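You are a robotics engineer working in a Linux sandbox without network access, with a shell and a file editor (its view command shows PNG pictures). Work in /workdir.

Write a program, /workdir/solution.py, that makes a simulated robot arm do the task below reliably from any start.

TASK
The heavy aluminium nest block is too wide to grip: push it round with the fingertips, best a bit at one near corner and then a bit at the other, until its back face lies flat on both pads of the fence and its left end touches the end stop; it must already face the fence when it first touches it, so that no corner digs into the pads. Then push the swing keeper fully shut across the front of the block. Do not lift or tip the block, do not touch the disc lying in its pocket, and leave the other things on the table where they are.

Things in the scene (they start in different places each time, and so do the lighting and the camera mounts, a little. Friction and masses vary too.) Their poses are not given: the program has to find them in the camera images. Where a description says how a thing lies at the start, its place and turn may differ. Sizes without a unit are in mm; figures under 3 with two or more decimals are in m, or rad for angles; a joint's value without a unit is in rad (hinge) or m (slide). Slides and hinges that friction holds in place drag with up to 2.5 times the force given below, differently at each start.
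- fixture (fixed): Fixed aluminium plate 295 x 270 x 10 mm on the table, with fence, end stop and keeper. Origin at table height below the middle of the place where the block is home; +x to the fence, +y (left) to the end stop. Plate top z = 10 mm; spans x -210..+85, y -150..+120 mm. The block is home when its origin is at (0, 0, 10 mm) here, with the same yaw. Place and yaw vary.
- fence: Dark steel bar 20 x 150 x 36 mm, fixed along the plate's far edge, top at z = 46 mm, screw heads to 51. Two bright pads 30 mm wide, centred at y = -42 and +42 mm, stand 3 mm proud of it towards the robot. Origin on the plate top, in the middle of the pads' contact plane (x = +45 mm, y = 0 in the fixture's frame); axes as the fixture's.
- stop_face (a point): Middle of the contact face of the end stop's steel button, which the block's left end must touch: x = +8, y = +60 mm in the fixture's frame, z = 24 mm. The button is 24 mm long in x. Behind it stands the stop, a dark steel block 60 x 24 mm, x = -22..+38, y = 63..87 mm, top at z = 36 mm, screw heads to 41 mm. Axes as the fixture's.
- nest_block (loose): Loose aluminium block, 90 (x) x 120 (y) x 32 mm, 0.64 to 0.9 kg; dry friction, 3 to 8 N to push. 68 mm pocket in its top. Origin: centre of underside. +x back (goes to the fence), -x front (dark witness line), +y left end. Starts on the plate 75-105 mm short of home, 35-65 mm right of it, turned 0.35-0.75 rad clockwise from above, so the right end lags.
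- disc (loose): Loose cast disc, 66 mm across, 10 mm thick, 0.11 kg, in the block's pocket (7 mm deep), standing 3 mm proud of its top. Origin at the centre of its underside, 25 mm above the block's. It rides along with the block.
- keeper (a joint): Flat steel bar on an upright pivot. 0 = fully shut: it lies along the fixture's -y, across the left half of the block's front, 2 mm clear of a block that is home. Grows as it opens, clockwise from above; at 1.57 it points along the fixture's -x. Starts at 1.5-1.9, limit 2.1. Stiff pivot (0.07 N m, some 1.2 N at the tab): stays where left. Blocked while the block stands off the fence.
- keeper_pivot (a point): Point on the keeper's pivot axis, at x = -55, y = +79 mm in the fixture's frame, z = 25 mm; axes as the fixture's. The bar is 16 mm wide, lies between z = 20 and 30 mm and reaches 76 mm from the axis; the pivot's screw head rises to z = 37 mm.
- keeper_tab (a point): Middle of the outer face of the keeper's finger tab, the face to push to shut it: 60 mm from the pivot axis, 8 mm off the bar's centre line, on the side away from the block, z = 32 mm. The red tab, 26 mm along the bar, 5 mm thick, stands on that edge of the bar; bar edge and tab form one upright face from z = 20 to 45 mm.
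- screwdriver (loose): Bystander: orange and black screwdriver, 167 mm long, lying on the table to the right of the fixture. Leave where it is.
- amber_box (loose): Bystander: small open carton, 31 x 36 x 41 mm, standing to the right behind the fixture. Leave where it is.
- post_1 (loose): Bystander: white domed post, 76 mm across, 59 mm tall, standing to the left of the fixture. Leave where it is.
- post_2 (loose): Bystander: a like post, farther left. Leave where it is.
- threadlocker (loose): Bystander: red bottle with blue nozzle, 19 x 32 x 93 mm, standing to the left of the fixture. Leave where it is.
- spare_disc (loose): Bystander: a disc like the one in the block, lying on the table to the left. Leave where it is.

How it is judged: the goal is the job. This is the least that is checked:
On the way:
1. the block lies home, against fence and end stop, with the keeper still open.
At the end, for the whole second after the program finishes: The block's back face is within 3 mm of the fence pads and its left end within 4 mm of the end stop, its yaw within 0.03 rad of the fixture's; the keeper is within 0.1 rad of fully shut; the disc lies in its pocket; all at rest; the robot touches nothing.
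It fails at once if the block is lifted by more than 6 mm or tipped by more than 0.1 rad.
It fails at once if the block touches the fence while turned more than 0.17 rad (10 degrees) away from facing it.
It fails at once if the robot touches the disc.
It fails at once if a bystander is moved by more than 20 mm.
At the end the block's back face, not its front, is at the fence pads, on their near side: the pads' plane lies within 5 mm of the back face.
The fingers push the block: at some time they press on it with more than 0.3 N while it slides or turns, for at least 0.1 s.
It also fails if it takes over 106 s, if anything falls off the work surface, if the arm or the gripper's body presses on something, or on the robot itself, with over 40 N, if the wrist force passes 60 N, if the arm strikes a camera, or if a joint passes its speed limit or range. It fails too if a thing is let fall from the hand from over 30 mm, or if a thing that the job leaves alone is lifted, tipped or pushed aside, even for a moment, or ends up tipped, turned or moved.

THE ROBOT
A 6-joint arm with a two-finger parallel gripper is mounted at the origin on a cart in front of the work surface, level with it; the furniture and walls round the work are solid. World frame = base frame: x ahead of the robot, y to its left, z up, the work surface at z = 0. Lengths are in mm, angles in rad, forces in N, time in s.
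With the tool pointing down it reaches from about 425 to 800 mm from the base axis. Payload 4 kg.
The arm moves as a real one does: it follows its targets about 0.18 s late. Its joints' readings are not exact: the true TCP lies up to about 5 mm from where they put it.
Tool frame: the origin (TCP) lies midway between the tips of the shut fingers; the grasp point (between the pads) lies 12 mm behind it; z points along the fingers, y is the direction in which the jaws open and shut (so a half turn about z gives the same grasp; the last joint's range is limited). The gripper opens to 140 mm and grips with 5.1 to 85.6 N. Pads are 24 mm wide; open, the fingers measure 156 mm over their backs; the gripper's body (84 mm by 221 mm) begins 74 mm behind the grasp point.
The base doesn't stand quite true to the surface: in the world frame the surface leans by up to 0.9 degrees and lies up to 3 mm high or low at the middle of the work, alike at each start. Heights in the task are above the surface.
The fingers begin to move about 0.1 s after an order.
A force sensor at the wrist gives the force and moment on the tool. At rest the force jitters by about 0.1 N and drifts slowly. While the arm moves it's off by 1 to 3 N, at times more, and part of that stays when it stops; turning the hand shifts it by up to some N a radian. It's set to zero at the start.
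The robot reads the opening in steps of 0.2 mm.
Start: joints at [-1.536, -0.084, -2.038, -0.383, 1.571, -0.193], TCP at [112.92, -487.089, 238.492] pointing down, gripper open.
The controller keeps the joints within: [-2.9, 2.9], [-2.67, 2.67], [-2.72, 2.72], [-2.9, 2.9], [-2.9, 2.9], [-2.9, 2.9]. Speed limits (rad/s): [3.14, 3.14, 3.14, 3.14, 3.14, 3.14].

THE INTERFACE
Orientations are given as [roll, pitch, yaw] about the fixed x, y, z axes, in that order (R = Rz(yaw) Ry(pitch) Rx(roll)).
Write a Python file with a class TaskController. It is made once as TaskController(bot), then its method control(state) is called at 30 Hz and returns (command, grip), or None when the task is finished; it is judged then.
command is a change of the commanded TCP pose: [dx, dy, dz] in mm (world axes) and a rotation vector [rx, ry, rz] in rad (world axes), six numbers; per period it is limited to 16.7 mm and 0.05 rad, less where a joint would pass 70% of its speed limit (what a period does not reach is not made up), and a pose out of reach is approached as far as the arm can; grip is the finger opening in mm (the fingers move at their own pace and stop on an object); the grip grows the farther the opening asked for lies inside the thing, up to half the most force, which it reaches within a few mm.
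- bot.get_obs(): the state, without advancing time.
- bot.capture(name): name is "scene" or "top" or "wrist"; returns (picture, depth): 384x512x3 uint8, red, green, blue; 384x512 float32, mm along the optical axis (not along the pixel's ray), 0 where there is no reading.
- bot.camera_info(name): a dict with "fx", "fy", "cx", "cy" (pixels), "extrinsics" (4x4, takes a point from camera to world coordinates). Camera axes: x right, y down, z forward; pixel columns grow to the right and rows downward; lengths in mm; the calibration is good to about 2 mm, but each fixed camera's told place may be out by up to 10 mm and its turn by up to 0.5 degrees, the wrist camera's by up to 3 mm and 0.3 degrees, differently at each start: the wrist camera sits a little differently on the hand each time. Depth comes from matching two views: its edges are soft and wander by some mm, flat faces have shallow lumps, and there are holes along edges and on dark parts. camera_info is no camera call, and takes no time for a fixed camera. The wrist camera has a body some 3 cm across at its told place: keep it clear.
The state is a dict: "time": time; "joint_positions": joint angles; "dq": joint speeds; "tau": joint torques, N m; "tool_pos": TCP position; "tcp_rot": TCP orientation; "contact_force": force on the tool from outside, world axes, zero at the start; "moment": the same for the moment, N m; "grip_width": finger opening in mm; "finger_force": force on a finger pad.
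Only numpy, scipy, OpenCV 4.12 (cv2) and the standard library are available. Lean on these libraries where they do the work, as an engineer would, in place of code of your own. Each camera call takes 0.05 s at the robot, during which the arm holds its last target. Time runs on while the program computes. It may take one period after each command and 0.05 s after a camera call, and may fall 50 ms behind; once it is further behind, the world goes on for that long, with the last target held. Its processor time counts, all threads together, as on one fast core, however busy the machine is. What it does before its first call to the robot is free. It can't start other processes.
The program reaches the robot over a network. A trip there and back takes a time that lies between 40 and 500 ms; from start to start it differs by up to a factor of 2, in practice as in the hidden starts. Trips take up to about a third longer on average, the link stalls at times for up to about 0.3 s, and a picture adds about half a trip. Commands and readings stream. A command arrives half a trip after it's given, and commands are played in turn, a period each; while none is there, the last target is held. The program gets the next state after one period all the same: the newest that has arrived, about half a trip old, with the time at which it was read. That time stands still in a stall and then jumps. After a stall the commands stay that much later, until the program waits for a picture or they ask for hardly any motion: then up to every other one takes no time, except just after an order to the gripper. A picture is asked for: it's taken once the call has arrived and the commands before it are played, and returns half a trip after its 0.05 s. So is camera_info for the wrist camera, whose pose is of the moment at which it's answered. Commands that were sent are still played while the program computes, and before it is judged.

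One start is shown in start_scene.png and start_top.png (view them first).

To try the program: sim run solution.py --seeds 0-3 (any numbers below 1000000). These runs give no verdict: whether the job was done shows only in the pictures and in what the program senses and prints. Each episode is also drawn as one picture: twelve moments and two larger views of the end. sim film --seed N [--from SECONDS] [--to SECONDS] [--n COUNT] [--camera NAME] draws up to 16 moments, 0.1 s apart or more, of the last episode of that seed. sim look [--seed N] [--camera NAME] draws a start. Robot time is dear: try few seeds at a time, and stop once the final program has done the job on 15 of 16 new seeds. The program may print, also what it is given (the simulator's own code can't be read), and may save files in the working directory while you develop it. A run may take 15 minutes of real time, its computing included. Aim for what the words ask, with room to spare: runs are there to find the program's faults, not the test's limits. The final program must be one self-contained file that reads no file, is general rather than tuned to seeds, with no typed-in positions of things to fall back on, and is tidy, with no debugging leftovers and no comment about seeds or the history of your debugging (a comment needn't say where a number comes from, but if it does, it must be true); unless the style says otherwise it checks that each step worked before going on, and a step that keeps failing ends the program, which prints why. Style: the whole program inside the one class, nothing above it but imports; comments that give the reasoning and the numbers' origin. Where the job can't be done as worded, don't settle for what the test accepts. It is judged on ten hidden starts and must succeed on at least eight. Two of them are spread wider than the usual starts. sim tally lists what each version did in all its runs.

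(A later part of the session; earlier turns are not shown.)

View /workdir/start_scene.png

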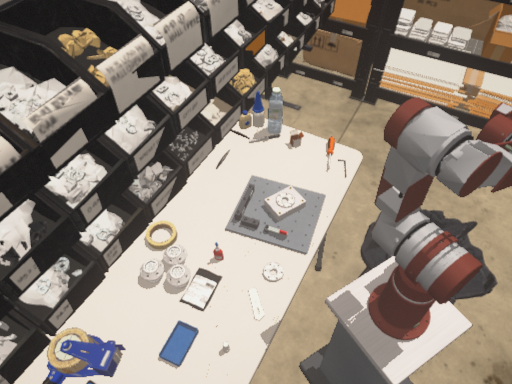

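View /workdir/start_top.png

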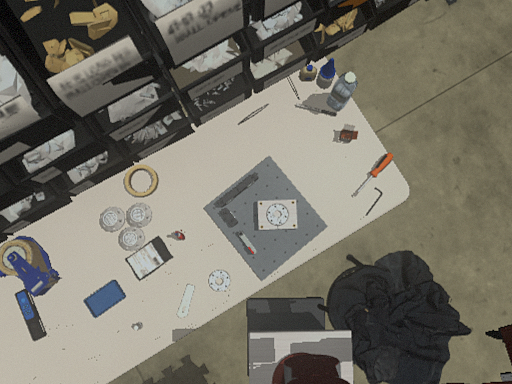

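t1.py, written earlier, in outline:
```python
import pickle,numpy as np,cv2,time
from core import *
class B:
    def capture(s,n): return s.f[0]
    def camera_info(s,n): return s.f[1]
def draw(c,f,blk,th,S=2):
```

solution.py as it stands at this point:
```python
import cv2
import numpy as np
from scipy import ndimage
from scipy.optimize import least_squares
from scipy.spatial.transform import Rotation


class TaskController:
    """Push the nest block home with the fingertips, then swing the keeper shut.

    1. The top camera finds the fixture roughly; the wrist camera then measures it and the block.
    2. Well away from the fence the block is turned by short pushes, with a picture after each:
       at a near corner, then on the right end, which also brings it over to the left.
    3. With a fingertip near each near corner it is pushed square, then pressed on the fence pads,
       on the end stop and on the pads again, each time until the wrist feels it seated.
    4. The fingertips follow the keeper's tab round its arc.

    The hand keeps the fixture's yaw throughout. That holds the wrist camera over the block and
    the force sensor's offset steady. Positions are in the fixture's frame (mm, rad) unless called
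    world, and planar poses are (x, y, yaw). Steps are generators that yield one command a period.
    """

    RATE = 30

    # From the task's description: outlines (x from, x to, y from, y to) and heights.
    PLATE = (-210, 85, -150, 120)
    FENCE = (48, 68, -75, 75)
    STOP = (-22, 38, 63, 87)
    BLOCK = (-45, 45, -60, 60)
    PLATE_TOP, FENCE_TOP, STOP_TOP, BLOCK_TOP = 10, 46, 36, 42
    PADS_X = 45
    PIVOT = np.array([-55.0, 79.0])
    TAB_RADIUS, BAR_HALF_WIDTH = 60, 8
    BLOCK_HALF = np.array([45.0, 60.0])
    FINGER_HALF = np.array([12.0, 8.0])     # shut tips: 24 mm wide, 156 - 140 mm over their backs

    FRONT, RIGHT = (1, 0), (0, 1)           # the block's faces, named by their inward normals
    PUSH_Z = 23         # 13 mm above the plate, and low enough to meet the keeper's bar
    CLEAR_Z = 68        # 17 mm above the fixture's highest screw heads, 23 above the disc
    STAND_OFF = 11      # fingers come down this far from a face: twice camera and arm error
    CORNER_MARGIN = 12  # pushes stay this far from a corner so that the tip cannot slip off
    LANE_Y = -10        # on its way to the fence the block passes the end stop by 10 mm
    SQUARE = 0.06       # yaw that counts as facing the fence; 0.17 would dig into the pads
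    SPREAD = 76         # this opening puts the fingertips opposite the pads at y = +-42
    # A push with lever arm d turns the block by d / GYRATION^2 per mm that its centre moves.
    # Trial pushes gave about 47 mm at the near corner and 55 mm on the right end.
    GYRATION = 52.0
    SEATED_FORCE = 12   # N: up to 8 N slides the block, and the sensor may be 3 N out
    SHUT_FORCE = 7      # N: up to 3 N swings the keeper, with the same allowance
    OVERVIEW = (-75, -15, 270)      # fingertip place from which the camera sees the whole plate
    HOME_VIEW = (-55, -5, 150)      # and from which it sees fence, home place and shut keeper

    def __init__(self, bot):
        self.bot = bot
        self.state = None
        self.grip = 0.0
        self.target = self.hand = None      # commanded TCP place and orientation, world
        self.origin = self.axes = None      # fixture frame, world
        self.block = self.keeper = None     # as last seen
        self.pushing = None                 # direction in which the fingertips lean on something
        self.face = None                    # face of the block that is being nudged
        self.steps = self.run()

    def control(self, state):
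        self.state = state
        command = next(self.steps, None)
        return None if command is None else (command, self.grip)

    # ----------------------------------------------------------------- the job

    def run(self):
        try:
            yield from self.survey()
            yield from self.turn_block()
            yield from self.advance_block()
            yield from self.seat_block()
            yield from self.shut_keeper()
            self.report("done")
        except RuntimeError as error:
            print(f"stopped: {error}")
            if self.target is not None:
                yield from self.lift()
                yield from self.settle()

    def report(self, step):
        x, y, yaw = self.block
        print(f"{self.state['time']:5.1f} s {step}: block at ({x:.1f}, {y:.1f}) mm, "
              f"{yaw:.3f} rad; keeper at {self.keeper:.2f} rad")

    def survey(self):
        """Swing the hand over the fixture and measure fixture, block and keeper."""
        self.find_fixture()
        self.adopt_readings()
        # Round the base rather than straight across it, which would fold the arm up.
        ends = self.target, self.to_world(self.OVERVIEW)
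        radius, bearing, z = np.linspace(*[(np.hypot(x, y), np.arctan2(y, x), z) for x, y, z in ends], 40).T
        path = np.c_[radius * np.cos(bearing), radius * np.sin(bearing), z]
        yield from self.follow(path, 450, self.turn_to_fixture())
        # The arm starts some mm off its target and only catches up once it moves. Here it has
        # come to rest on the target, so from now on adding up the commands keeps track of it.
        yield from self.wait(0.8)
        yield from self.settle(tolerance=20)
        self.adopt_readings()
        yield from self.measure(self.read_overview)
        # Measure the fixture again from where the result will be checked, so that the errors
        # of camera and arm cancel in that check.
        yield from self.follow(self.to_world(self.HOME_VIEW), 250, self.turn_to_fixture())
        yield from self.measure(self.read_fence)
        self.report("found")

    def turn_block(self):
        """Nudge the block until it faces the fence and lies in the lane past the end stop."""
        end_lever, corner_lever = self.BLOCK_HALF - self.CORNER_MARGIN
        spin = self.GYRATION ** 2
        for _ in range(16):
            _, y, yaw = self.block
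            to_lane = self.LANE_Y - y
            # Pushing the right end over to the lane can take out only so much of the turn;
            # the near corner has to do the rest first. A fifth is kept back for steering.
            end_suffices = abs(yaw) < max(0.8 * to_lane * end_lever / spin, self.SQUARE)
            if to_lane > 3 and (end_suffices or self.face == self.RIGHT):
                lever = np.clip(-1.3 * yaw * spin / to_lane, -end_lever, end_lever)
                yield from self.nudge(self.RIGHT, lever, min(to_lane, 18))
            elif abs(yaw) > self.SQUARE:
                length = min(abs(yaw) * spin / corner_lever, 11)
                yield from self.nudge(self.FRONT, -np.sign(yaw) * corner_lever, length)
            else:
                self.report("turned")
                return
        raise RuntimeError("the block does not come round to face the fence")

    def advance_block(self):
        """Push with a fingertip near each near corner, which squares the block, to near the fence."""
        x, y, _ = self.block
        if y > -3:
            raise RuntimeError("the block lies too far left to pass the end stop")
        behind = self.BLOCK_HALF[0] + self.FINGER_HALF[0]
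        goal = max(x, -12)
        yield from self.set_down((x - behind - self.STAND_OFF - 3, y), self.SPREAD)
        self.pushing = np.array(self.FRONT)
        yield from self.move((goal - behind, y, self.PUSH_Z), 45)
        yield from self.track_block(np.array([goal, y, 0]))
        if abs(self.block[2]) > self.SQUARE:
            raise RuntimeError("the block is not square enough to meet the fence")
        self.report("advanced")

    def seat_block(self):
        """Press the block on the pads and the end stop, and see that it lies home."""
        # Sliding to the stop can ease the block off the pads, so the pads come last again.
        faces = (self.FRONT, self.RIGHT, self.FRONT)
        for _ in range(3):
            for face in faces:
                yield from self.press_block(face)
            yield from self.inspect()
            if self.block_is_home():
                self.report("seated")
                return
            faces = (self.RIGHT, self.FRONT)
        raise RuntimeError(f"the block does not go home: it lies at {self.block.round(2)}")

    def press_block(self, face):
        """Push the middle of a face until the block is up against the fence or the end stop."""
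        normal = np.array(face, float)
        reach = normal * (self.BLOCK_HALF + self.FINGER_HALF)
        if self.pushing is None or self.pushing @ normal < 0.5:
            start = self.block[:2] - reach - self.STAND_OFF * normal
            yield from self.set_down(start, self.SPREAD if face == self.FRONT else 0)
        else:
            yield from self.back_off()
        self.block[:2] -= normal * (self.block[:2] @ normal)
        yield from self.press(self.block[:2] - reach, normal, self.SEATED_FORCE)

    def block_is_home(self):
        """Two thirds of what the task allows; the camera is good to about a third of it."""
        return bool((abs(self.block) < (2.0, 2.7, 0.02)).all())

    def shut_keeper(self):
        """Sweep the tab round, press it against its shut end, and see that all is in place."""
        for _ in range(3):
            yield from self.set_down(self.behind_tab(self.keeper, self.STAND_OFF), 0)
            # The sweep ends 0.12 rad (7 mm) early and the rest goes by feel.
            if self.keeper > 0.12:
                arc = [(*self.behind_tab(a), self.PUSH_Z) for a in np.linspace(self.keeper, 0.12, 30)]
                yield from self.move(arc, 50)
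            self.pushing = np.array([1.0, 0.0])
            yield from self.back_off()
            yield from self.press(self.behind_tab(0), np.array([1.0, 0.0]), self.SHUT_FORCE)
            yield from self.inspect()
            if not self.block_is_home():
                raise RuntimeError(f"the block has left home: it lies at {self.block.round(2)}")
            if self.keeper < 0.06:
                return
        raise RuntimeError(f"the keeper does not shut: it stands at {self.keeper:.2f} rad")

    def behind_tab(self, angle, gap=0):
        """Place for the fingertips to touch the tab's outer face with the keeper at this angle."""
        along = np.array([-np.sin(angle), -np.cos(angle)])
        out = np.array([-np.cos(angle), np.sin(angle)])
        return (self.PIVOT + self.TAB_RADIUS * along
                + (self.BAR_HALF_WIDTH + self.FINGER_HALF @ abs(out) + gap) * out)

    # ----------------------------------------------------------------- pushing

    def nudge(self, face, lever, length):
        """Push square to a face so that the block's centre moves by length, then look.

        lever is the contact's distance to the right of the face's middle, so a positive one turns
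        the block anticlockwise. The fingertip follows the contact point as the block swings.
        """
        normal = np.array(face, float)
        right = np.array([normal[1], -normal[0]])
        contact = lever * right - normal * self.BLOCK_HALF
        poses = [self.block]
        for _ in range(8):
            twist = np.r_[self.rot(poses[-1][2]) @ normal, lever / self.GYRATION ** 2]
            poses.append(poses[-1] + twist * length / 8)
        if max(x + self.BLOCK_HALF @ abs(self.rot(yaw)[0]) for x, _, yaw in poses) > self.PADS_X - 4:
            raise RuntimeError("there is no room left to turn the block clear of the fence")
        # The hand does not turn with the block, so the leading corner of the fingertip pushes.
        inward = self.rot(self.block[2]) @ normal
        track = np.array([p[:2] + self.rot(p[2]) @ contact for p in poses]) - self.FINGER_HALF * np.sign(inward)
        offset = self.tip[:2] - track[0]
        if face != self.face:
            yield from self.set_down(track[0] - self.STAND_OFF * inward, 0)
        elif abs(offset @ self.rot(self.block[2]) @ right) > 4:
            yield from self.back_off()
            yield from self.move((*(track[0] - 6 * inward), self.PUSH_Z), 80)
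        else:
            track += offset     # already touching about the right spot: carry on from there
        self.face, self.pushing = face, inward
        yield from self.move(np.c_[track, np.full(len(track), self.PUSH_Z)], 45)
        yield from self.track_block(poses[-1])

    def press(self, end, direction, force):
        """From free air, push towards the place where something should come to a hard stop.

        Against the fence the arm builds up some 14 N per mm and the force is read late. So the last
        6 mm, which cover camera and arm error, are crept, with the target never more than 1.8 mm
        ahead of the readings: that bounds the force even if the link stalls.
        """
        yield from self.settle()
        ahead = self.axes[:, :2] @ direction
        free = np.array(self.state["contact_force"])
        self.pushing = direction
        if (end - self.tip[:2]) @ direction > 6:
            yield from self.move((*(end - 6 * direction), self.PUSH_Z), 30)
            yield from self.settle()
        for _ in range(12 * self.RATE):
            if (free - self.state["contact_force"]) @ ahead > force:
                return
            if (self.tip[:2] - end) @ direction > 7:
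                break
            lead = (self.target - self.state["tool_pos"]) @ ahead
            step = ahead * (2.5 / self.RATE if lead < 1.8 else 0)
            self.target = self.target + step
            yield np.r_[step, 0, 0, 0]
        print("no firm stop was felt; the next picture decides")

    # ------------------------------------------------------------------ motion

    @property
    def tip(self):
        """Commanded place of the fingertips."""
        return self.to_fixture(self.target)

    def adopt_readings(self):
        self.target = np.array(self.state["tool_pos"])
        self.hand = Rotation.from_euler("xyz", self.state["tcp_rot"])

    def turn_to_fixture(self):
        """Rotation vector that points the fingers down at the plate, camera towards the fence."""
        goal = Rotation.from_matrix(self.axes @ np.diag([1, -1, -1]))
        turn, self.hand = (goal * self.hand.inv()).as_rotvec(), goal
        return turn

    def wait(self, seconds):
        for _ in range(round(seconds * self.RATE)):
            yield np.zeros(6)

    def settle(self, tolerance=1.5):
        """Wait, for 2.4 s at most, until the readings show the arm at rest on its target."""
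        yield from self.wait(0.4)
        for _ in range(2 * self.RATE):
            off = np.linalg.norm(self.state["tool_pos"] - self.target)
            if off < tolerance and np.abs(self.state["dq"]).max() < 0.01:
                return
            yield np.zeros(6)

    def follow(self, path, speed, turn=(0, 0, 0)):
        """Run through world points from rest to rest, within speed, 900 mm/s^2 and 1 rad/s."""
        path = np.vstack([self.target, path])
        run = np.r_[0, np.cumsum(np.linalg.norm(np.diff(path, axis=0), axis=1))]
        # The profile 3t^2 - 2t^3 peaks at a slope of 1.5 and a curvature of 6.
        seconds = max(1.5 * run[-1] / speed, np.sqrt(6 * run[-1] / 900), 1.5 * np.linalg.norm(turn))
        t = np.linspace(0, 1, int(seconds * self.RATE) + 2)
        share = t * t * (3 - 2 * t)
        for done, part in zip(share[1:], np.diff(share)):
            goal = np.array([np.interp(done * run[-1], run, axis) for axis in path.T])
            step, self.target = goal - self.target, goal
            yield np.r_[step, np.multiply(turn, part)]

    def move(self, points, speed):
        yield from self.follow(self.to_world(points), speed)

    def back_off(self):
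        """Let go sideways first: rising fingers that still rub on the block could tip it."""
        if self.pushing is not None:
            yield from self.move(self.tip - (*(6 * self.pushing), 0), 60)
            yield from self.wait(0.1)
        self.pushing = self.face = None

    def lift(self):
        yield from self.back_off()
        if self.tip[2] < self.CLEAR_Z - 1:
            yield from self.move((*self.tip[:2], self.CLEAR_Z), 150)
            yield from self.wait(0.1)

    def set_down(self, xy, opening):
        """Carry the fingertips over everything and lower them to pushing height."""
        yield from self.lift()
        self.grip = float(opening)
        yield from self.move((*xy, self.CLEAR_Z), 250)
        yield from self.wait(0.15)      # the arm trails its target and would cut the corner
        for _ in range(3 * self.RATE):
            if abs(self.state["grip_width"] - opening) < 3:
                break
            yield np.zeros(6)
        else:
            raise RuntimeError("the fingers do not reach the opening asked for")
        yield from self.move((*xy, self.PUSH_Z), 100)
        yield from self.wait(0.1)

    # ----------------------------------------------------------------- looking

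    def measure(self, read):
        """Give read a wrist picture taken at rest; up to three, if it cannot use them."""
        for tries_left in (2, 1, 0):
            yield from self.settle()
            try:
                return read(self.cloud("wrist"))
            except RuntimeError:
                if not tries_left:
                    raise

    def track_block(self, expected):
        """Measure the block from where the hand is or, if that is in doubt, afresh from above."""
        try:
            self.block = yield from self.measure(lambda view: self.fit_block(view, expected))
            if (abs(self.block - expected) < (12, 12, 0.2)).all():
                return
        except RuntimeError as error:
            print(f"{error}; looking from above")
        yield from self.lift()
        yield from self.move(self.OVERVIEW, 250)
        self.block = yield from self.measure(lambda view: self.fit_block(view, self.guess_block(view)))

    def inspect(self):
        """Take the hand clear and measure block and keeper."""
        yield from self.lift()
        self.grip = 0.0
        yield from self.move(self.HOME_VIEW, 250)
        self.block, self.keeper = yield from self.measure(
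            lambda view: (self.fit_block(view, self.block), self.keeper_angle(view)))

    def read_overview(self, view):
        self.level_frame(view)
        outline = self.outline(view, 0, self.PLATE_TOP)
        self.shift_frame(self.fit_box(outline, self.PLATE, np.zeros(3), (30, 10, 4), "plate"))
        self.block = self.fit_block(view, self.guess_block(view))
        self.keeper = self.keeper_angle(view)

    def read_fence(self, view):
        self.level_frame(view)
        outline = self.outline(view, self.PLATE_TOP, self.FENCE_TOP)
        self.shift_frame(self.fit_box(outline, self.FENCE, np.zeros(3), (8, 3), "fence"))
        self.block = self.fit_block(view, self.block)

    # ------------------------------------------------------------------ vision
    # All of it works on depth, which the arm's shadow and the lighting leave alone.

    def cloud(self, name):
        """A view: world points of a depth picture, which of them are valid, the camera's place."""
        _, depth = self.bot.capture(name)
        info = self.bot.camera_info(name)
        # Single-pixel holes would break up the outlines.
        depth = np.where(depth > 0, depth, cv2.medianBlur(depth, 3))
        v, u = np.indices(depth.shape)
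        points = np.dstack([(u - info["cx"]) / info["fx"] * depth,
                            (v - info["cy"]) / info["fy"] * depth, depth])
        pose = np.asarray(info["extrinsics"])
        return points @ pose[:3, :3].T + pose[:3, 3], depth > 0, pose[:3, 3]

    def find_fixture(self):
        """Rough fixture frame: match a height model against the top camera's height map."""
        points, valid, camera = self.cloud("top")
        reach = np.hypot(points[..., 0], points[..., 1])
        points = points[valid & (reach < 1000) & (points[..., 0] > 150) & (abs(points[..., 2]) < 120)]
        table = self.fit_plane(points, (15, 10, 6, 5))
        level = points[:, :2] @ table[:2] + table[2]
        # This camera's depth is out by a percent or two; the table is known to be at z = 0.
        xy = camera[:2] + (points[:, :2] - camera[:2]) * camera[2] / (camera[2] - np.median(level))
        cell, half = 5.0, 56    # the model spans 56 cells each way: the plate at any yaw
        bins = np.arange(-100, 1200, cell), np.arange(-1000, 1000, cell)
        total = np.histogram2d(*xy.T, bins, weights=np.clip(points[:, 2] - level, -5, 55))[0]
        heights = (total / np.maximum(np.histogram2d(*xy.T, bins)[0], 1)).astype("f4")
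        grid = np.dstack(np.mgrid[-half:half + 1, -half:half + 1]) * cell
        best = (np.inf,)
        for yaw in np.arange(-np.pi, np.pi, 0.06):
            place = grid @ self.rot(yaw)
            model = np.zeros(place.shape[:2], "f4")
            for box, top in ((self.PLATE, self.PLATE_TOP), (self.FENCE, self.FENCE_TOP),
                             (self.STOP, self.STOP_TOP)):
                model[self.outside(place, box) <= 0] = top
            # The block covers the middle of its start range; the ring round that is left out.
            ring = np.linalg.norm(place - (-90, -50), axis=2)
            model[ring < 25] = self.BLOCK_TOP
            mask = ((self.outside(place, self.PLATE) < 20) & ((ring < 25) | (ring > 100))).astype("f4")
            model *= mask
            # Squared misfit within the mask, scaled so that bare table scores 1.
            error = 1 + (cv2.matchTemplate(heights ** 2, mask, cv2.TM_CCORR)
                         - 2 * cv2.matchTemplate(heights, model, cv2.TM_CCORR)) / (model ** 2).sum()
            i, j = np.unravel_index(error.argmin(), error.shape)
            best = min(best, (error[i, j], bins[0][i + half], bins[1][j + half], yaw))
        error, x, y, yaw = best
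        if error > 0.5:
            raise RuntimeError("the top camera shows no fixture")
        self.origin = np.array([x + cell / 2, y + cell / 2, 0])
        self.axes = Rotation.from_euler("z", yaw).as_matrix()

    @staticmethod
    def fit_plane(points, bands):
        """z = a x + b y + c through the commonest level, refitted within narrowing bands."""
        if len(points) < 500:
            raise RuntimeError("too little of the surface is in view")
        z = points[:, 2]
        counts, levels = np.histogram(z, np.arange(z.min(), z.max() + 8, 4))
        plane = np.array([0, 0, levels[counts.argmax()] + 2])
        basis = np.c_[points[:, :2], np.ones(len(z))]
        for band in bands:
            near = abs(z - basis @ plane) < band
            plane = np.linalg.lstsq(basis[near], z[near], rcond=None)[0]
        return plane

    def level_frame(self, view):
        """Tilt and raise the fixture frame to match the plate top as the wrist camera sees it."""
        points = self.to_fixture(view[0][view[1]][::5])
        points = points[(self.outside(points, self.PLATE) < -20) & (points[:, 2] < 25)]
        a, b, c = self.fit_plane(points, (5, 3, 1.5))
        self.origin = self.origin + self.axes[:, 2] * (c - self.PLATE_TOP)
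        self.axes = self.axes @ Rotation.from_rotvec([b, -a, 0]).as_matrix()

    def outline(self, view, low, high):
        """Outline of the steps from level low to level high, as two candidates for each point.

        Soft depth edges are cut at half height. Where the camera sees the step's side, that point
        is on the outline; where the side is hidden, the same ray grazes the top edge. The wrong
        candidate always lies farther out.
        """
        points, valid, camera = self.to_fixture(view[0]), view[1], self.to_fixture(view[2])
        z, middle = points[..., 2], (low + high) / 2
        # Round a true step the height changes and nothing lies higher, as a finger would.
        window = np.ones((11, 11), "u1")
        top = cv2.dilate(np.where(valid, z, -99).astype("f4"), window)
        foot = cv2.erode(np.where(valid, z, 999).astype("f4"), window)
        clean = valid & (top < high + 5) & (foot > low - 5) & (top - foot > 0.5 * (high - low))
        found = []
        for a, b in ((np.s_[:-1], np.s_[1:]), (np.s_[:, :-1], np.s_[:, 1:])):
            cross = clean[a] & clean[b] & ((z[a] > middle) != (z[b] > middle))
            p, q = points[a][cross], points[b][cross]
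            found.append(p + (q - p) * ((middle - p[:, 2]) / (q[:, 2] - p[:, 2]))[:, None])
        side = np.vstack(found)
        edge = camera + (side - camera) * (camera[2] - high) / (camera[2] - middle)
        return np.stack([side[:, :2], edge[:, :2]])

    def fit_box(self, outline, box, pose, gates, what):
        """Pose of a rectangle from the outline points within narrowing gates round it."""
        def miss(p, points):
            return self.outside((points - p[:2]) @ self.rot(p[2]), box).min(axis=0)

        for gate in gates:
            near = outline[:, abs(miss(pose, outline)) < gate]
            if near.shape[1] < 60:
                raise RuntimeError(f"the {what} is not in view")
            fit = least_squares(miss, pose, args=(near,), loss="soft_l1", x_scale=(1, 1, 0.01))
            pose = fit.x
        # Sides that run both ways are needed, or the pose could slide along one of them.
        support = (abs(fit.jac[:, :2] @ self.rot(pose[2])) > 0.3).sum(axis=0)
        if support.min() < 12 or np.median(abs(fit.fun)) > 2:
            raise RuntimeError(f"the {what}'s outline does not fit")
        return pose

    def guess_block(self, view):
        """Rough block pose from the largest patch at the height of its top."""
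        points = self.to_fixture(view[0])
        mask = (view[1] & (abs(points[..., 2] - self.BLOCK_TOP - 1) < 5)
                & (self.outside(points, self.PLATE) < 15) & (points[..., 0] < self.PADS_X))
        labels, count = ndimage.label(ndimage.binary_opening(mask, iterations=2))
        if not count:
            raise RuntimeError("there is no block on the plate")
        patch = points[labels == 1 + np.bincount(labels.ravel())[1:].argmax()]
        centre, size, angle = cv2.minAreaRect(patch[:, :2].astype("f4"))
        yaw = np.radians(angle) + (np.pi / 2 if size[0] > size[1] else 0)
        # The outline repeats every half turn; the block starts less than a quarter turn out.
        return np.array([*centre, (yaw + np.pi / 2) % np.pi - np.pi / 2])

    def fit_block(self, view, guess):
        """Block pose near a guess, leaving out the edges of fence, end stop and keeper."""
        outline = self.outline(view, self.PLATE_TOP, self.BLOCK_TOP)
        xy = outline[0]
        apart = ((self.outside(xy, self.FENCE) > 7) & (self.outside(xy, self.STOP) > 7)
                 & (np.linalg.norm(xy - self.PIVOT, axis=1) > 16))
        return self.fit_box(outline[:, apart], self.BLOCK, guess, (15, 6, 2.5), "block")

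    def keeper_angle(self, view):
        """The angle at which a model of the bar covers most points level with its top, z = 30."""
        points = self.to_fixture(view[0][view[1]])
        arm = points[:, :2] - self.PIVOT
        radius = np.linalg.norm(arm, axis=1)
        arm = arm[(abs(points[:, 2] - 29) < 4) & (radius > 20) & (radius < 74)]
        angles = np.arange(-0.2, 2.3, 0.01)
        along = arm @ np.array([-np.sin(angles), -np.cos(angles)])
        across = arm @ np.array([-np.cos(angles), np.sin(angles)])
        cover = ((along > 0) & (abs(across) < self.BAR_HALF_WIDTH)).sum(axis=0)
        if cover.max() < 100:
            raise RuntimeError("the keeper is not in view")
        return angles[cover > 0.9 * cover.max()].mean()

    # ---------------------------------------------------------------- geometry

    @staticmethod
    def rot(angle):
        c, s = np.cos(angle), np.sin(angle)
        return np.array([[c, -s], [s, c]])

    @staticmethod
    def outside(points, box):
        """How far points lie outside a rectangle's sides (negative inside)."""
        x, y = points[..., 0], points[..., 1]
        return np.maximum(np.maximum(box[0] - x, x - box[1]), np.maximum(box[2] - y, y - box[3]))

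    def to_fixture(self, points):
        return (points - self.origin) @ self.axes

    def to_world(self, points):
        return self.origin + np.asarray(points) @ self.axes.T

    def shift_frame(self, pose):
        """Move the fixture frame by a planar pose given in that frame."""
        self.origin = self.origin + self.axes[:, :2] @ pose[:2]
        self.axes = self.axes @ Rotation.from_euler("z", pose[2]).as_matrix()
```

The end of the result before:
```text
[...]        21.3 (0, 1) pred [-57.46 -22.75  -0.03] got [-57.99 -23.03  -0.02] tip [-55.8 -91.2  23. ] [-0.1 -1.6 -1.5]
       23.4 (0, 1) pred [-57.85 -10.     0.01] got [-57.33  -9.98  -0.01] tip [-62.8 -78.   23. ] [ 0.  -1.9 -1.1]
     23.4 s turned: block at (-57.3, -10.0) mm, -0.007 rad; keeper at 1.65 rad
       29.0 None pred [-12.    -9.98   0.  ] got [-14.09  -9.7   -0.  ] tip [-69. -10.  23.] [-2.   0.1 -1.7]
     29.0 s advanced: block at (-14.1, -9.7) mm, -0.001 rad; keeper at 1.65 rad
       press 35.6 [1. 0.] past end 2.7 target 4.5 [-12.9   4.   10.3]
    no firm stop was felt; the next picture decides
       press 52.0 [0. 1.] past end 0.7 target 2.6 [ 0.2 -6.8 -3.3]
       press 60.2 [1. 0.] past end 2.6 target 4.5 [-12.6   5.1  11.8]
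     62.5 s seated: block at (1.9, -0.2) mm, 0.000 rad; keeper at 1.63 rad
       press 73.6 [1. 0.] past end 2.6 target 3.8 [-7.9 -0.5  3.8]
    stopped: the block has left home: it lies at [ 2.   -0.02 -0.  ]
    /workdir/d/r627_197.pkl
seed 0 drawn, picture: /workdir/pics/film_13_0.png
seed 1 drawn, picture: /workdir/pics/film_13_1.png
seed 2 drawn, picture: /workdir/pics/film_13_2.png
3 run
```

```bash
cd /workdir; cat > t2.py <<'E'
import pickle,numpy as np,cv2,sys
from solution import *
from t1 import B,draw
np.set_printoptions(suppress=True,precision=2,linewidth=170)
ims=[]
for n in ('r625_60','r624_216','r627_197'):
    log,sh,o,ax=pickle.load(open(f'd/{n}.pkl','rb'))
    if n=='r625_60':
        for s,t in [l for l in log if 33.5<l[0]['time']<40][::5]: print(round(s['time'],2),(s['tool_pos']-o)@ax,(t-o)@ax,s['contact_force']@ax,s['grip_width'])
    c=TaskController(B()); c.origin,c.axes=o,ax
    for k in (2,-2,-1):
        c.bot.f=sh[k]; v=c.cloud('wrist')
        print(n,k,'plate',c.fit_box(c.outline(v,0,10),c.PLATE,np.zeros(3),(8,3),''),end=' ')
        ol=c.outline(v,0,10); 
        for nm,ax_,val in (('back',0,85),('left',1,120),('right',1,-150)):
            m=abs(ol[1][:,ax_]-val)<4; print(nm,np.median(ol[1][m,ax_]-val).round(2),end=' ')
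        ol=c.outline(v,10,46); m=(abs(ol[1][:,0]-68)<4)&(abs(ol[1][:,1])<70); print('fenceback',np.median(ol[1][m,0]-68).round(2),end=' ')
        m=(abs(ol[0][:,0]-48)<4)&(abs(ol[0][:,1])<70); print('front',np.median(ol[:,m,0]-48,axis=1),end=' ')
        if k<0: b=c.fit_block(v,np.zeros(3)); th=c.keeper_angle(v); print(b,th,end='')
        print()
    ims.append(draw(c,sh[-1],b,th,4)[0:1000,250:1400])
cv2.imwrite('a.png',np.hstack(ims[:2]))
E
python3 t2.py
```

View /workdir/a.png

```text
33.52 [ -0.47 -89.54  63.09] [ -0.   -89.78  34.67] [-1.31  0.21  0.77] 0.495
33.69 [ -0.42 -89.7   49.73] [  0.   -89.78  24.15] [-0.33  0.08  0.41] 0.495
33.85 [ -0.65 -89.63  35.33] [ -0.   -89.78  23.  ] [-0.33 -1.58  0.38] 0.495
34.01 [ -0.77 -89.62  25.46] [ -0.   -89.78  23.  ] [-0.8  -0.32  0.21] 0.495
34.18 [  0.05 -90.06  23.81] [ -0.   -89.78  23.  ] [-0.77  0.06 -0.01] 0.495
34.35 [  0.18 -90.03  23.57] [ -0.  -89.1  23. ] [-0.54 -0.16  0.05] 0.495
34.39 [  0.19 -90.01  23.51] [ -0.   -85.69  23.  ] [-0.89  0.04  0.12] 0.495
34.69 [  0.37 -89.88  23.46] [  0.  -80.9  23. ] [-0.72 -0.12  0.2 ] 0.495
34.86 [ -0.2  -88.1   22.26] [ -0.   -76.47  23.  ] [-0.34  0.57  0.08] 0.495
35.02 [ -0.09 -84.59  22.52] [  0.   -74.08  23.  ] [-0.69 -0.23 -0.77] 0.495
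35.18 [  0.07 -79.98  22.88] [  0. -74.  23.] [-0.86  0.02  0.27] 0.495
35.35 [ -0.34 -76.73  23.01] [  0. -74.  23.] [-0.84 -2.32 -0.68] 0.495
35.52 [ -0.23 -74.66  22.98] [  0. -74.  23.] [-0.81 -1.84 -0.85] 0.495
35.68 [ -0.23 -74.37  22.97] [  0.   -73.58  23.  ] [-1.11 -1.94 -1.21] 0.495
35.84 [ -0.17 -74.16  22.98] [  0.   -73.17  23.  ] [-0.91 -1.74 -1.06] 0.495
36.02 [ -0.03 -73.61  23.  ] [  0.   -72.75  23.  ] [-1.23 -1.99 -0.71] 0.495
36.18 [ -0.01 -73.16  22.97] [  0.   -72.33  23.  ] [-1.06 -1.87 -1.2 ] 0.495
36.35 [ -0.01 -72.73  22.97] [  0.   -71.92  23.  ] [-1.23 -1.99 -1.14] 0.495
36.52 [ -0.01 -72.3   22.96] [  0.  -71.5  23. ] [-0.72 -1.98 -1.28] 0.495
36.68 [ -0.02 -71.9   22.95] [  0.   -71.08  23.  ] [-0.94 -1.8  -1.44] 0.495
36.85 [  0.01 -71.5   23.  ] [  0.   -70.67  23.  ] [-1.02 -1.67 -1.11] 0.495
37.02 [ -0.   -71.06  22.99] [  0.   -70.25  23.  ] [-0.57 -1.79 -1.35] 0.495
37.19 [ -0.01 -70.64  22.97] [  0.   -69.83  23.  ] [-0.78 -1.91 -1.33] 0.495
37.36 [ -0.   -70.22  22.98] [  0.   -69.42  23.  ] [-0.64 -1.84 -1.33] 0.495
37.52 [ -0.01 -69.82  22.99] [  0. -69.  23.] [-1.01 -1.93 -1.5 ] 0.495
37.69 [ -0.   -69.37  22.96] [  0.   -68.58  23.  ] [-0.9  -1.87 -1.48] 0.495
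37.86 [ -0.01 -68.97  22.97] [  0.   -68.17  23.  ] [-1.14 -1.69 -1.4 ] 0.495
38.02 [ -0.01 -68.56  22.97] [  0.   -67.75  23.  ] [-1.   -1.52 -1.43] 0.495
38.19 [  0.02 -68.14  22.99] [  0.   -67.33  23.  ] [-0.92 -1.92 -1.47] 0.495
38.36 [  0.01 -67.73  23.01] [  0.   -66.92  23.  ] [-0.99 -1.92 -1.39] 0.495
38.51 [ -0.17 -67.71  23.01] [  0.  -66.5  23. ] [-0.66 -3.39 -2.46] 0.495
38.68 [ -0.44 -67.69  23.07] [  0.   -66.08  23.  ] [-0.43 -4.83 -3.02] 0.495
38.84 [ -0.53 -67.64  23.26] [  0.   -65.83  23.  ] [-0.73 -5.88 -3.1 ] 0.495
39.02 [ -0.61 -67.63  23.47] [  0.   -65.75  23.  ] [-0.62 -6.63 -3.05] 0.495
39.19 [ -0.66 -67.61  23.59] [  0.   -65.75  23.  ] [-0.5 -6.9 -3.2] 0.495
39.35 [ -0.67 -67.59  23.62] [  0.   -65.75  23.  ] [-0.64 -7.01 -3.08] 0.495
39.52 [ -0.69 -67.61  23.62] [  0.   -65.75  23.  ] [-0.63 -6.98 -2.98] 0.495
39.68 [ -0.69 -67.61  23.63] [  0.   -65.75  23.  ] [-0.43 -7.01 -2.81] 0.495
39.86 [ -0.68 -67.61  23.64] [  0.   -65.75  23.  ] [-0.55 -6.96 -2.98] 0.495
r625_60 2 plate [ 0.84  0.17 -0.  ] back 0.79 left -0.81 right 1.01 fenceback 0.26 front [-0.41 -2.12] 
r625_60 -2 plate [ 1.62 -0.19 -0.  ] back 1.54 left -0.48 right 0.05 fenceback 0.88 front [ 0.52 -1.38] [ 1.82 -0.29 -0.  ] 1.815000000000002
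r625_60 -1 plate [ 1.46 -0.14 -0.  ] back 1.44 left -0.43 right 0.2 fenceback 0.71 front [ 0.21 -1.67] [-3.94  2.28  0.14] -0.05499999999999986
r624_216 2 plate [ 1.16 -0.09 -0.  ] back 1.14 left -0.57 right 0.49 fenceback 0.16 front [-0.26 -1.98] 
r624_216 -2 plate [ 1.66 -0.43 -0.  ] back 1.57 left -0.48 right -0.36 fenceback 0.57 front [ 0.17 -1.7 ] [ 1.67 -1.1   0.  ] 1.6000000000000014
r624_216 -1 plate [ 1.7 -0.5 -0. ] back 1.65 left -0.49 right -0.47 fenceback 0.51 front [ 0.23 -1.65] [ 1.69 -1.02 -0.  ] -0.05499999999999986
r627_197 2 plate [ 0.93  0.29 -0.  ] back 0.88 left -1.38 right 1.59 fenceback 0.15 front [-0.33 -2.02] 
r627_197 -2 plate [ 1.59 -0.26 -0.  ] back 1.54 left -1.39 right 0.74 fenceback 0.58 front [ 0.67 -1.24] [ 1.89 -0.25  0.  ] 1.630000000000002
r627_197 -1 plate [ 1.55 -0.34 -0.  ] back 1.42 left -1.46 right 0.56 fenceback 0.5 front [ 0.04 -1.82] [1.29 0.26 0.02] -0.05499999999999986
```

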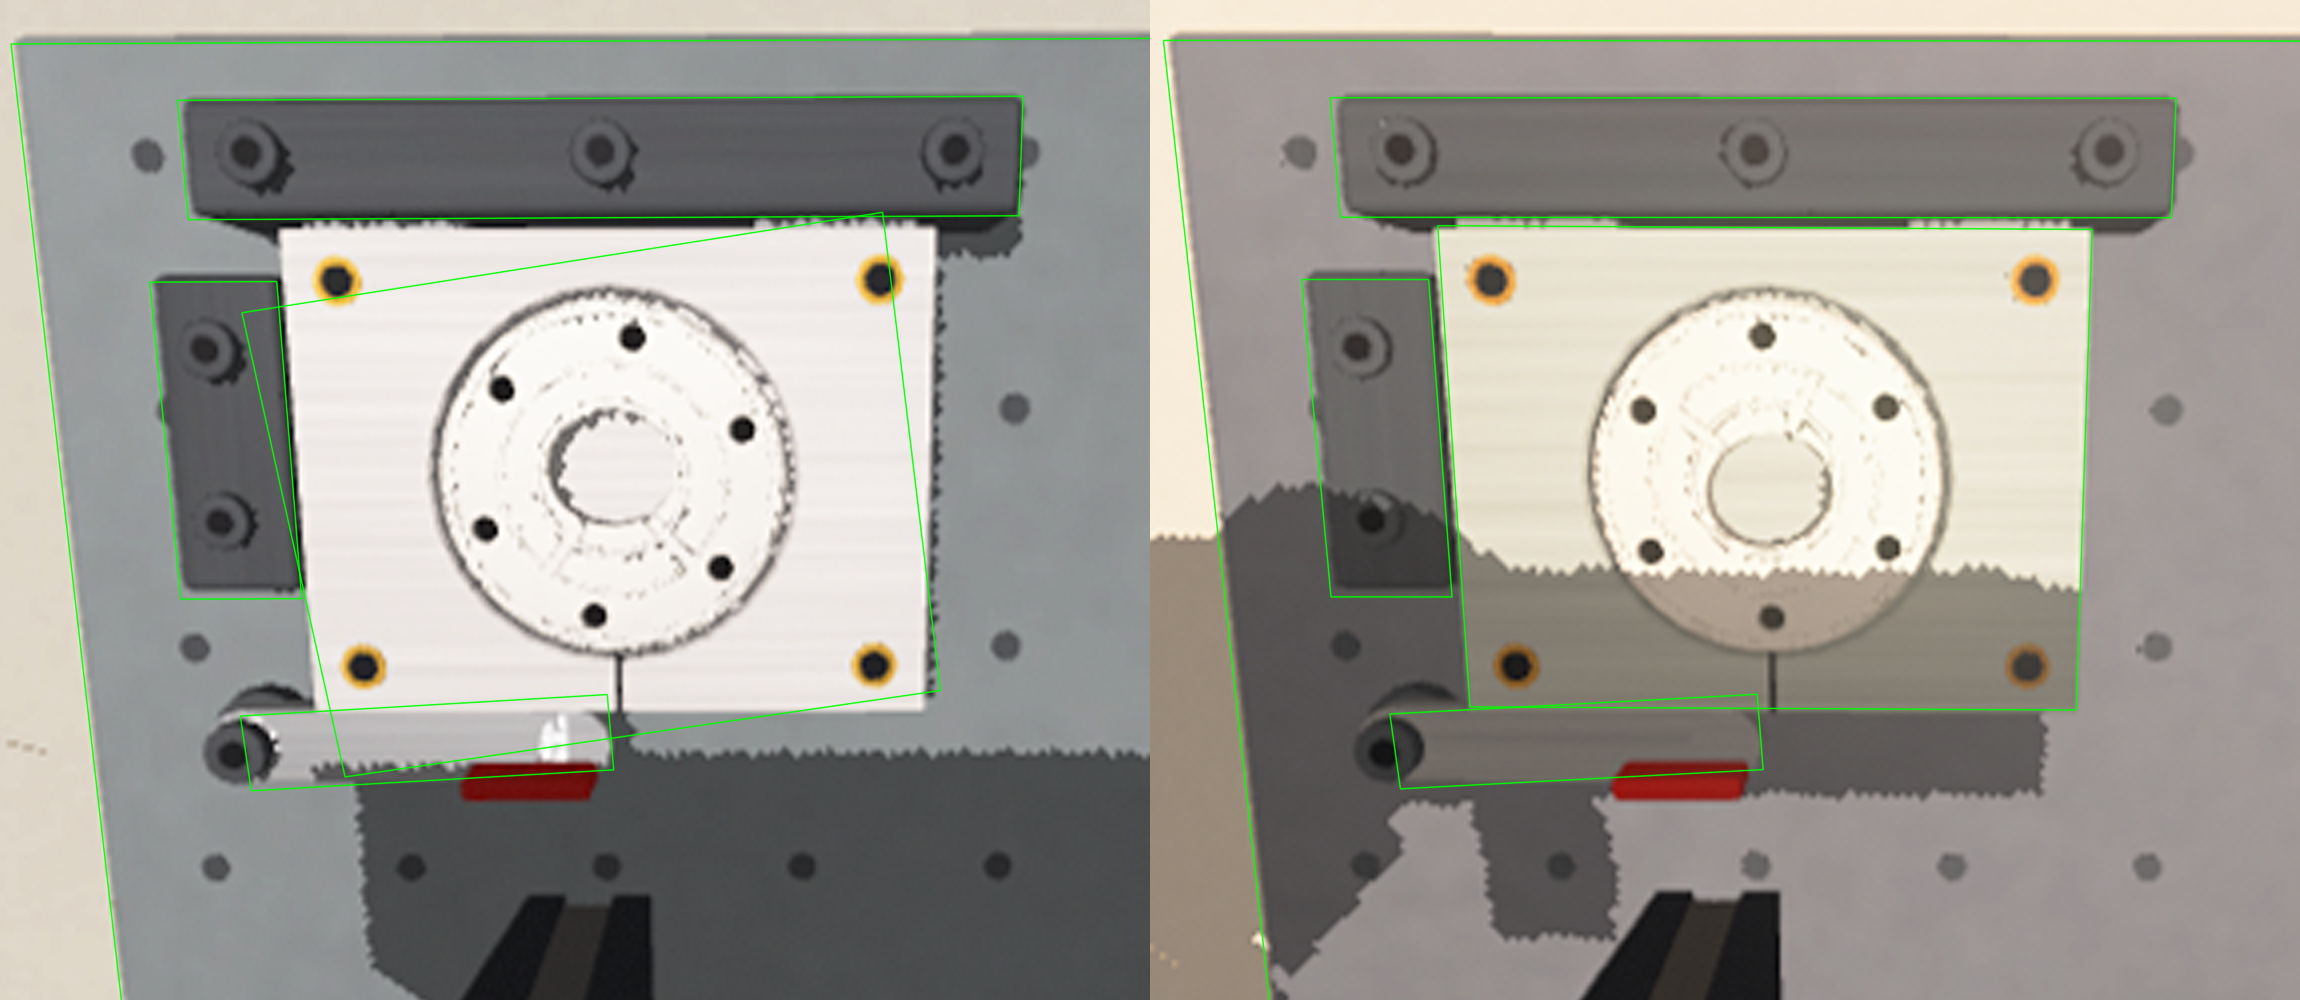

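```bash
cd /workdir; python3 - <<'E'
s=open('solution.py').read()
def rep(a,b):
    global s
    assert s.count(a)==1,a
    s=s.replace(a,b)
def between(a,b,new):
    global s
    i=s.index(a); j=s.index(b,i); s=s[:i]+new+s[j:]
rep("    PLATE_TOP, FENCE_TOP","    KEEPER = (-8, 13, -76, 12)      # shut, about its pivot; rounded out to take in the boss\n    PLATE_TOP, FENCE_TOP")
rep("    KEEPER = (-8, 13, -76, 12)      # shut, about its pivot; rounded out to take in the boss\n","    KEEPER = (-8, 8, -76, 8)        # the shut bar, about its pivot\n")
between("    SEATED_FORCE =","    OVERVIEW =","""    SEAT_MARGIN = 5     # N above the force that slides a thing: then it has met its stop
    KEEPER_DRAG = 3     # N at the tab at most: 2.5 times 1.2 N
""")
rep("(-55, -5, 150)      # and from which it sees fence, home place and shut keeper","(-48, -5, 160)      # and from which it sees its far half, shut keeper included")
rep("        self.pushing = None                 # dir","        self.block_drag = None              # force that slides the block, as felt\n        self.pushing = None                 # dir")
between("        # Measure the fixture again","        self.report(\"found\")","""        yield from self.follow(self.target - (0, 0, 60), 250, self.turn_to_fixture())
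""")
rep("""        self.pushing = np.array(self.FRONT)
        yield from self.move((goal - behind, y, self.PUSH_Z), 45)
""","""        yield from self.settle()
        free = np.array(self.state["contact_force"])
        self.pushing = np.array(self.FRONT)
        yield from self.move((goal - behind, y, self.PUSH_Z), 45)
        # The reading trails the motion, so this is the force while the block still slides.
        self.block_drag = np.clip((free - self.state["contact_force"]) @ self.axes[:, 0], 3, 8)
""")
rep("normal, self.SEATED_FORCE)","normal, self.block_drag)")
rep("np.array([1.0, 0.0]), self.SHUT_FORCE)","np.array([1.0, 0.0]), self.KEEPER_DRAG)")
between("    def press(self","    # ------------------------------------------------------------------ motion",'''    def press(self, end, direction, drag):
        """From free air, push a thing that slides under drag (N) to a hard stop expected at end.

        Against the fence the force rises by some 14 N per mm, and it is read late. So the last
        6 mm, which cover camera and arm error, are crept at 2.5 mm/s, and only while fresh
        readings arrive. The creep slopes down so that the fingers' friction cannot lift the thing.
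        """
        yield from self.settle()
        free = np.array(self.state["contact_force"])
        self.pushing = direction
        if (end - self.tip[:2]) @ direction > 6:
            yield from self.move((*(end - 6 * direction), self.PUSH_Z), 30)
            yield from self.settle()
        ahead = self.axes[:, :2] @ direction
        creep = (ahead - 0.3 * self.axes[:, 2]) * 2.5 / self.RATE
        read_at = None
        while (free - self.state["contact_force"]) @ ahead < drag + self.SEAT_MARGIN:
            if (self.tip[:2] - end) @ direction > 10:
                print("no firm stop was felt; the next picture decides")
                return
            step = creep * (self.state["time"] != read_at)
            read_at = self.state["time"]
            self.target = self.target + step
            yield np.r_[step, 0, 0, 0]

''')
between("        self.block, self.keeper = yield from self.measure(","    # ------------------------------------------------------------------ vision",'''        yield from self.measure(self.read_home_view)

    def read_overview(self, view):
        self.fit_fixture(view, (30, 10, 4))
        self.keeper = self.keeper_angle(view)
        self.block = self.fit_block(view, self.guess_block(view))

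    def read_home_view(self, view):
        """The fixture is measured in the same picture, so that errors of camera and arm cancel."""
        self.fit_fixture(view, (8, 4))
        self.keeper = self.keeper_angle(view)
        self.block = self.fit_block(view, self.block)

''')
between("    def level_frame(","    def outline(",'''    def fit_fixture(self, view, gates):
        """Correct the fixture frame: tilt and height by the plate's top, the rest by its outline."""
        points = self.to_fixture(view[0][view[1]][::5])
        points = points[(self.outside(points, self.PLATE) < -20) & (points[:, 2] < 25)]
        a, b, c = self.fit_plane(points, (5, 3, 1.5))
        self.shift_frame((0, 0, c - self.PLATE_TOP), (b, -a, 0))
        outline = self.outline(view, 0, self.PLATE_TOP)
        x, y, yaw = self.fit_box(outline, self.PLATE, np.zeros(3), gates, "plate")
        self.shift_frame((x, y, 0), (0, 0, yaw))

''')
s=s[:s.index("    def shift_frame(")]+'''    def shift_frame(self, offset, turn):
        """Move the fixture frame by an offset and a rotation vector given in that frame."""
        self.origin = self.to_world(offset)
        self.axes = self.axes @ Rotation.from_rotvec(turn).as_matrix()
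'''
rep("""                 & (np.linalg.norm(xy - self.PIVOT, axis=1) > 16))""","""                 & (self.outside((xy - self.PIVOT) @ self.rot(-self.keeper), self.KEEPER) > 7))""")
rep("""        arm = arm[(abs(points[:, 2] - 29) < 4) & (radius > 20) & (radius < 74)]
""","""        # Left out: the pivot's screw head, and the soft edge of a block that is home.
        arm = arm[(abs(points[:, 2] - 29) < 4) & (radius > 20) & (radius < 74)
                  & (self.outside(points, self.BLOCK) > 2)]
""")
open('solution.py','w').write(s)
E
cat > t3.py <<'E'
import pickle,numpy as np,cv2,sys
from solution import *
from t1 import B,draw
np.set_printoptions(suppress=True,precision=3,linewidth=170)
rng=np.random.default_rng(0)
for n in sys.argv[1:]:
    log,sh,o,ax=pickle.load(open(f'd/{n}.pkl','rb'))
    c=TaskController(B()); c.bot.f=sh[0]; c.find_fixture()
    for k in range(1,len(sh)):
        c.bot.f=sh[k]; v=c.cloud('wrist'); tip=c.to_fixture(sh[k][2]['tool_pos'])
        if k==1: c.read_overview(v)
        elif k>=len(sh)-2: c.block=np.zeros(3); c.read_home_view(v)
        else:
            try: c.block=c.fit_block(v,c.guess_block(v))
            except RuntimeError as e: print(e); continue
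        bad=0
        for _ in range(30):
            try: bad+=(abs(c.fit_block(v,c.block+rng.uniform(-1,1,3)*(8,8,.12))-c.block)>(1,1,.01)).any()
            except RuntimeError: bad+=100
        print(n,k,tip.round(),c.block,round(c.keeper,3),bad)
E
python3 t3.py r625_60 r624_216 r627_197
```

```text
r625_60 1 [-78. -19. 276.] [-80.64  -37.648  -0.625] 1.825 0
r625_60 2 [-55.  -5. 150.] [-81.323 -37.375  -0.626] 1.825 0
r625_60 3 [-145.  -60.   22.] [-73.873 -43.186  -0.42 ] 1.825 0
r625_60 4 [-129.  -75.   22.] [-64.231 -45.492  -0.204] 1.825 0
the block's outline does not fit
the block's outline does not fit
r625_60 7 [-71. -10.  22.] [-15.784 -10.671   0.   ] 1.825 0
r625_60 8 [-57.  -5. 149.] [ 0.86  -0.113 -0.   ] 1.815 0
r625_60 9 [-56.  -5. 149.] [ 1.123 -0.117 -0.009] -0.03 0
r624_216 1 [-79. -18. 276.] [-95.913 -52.455  -0.756] 1.61 0
r624_216 2 [-55.  -5. 150.] [-96.397 -51.844  -0.756] 1.61 0
r624_216 3 [-164.  -67.   22.] [-89.482 -58.195  -0.571] 1.61 0
r624_216 4 [-150.  -85.   22.] [-80.51  -62.098  -0.35 ] 1.61 0
r624_216 5 [ -76. -116.   22.] [-78.612 -56.236  -0.183] 1.61 224
r624_216 6 [-70. -94.  22.] [-74.738 -35.549  -0.033] 1.61 123
r624_216 7 [-78. -78.  22.] [-73.61  -22.588  -0.005] 1.61 422
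r624_216 8 [-71.  -7.  22.] [-15.214  -7.277   0.002] 1.61 0
r624_216 9 [-57.  -5. 149.] [ 0.709 -0.646  0.003] 1.61 0
r624_216 10 [-56.  -5. 149.] [ 0.689 -0.367 -0.003] -0.025 0
r627_197 1 [-78. -19. 276.] [-86.909 -43.061  -0.895] 1.65 0
r627_197 2 [-55.  -5. 150.] [-87.992 -42.335  -0.899] 1.65 0
r627_197 3 [-158.  -50.   22.] [-82.021 -49.999  -0.701] 1.65 0
r627_197 4 [-146.  -69.   22.] [-73.603 -54.794  -0.488] 1.65 0
r627_197 5 [-131.  -84.   22.] [-64.543 -57.253  -0.267] 1.65 0
r627_197 6 [ -62. -110.   22.] [-63.528 -53.467  -0.139] 1.65 30
r627_197 7 [-59. -91.  22.] [-60.988 -38.72   -0.029] 1.65 920
r627_197 8 [-65. -78.  22.] [-60.022 -25.084  -0.011] 1.65 522
r627_197 9 [-72.  -9.  22.] [-16.617  -9.151  -0.   ] 1.65 0
r627_197 10 [-58.  -5. 149.] [0.981 0.233 0.004] 1.63 0
r627_197 11 [-56.  -5. 149.] [ 1.488  0.302 -0.005] -0.03 0
```

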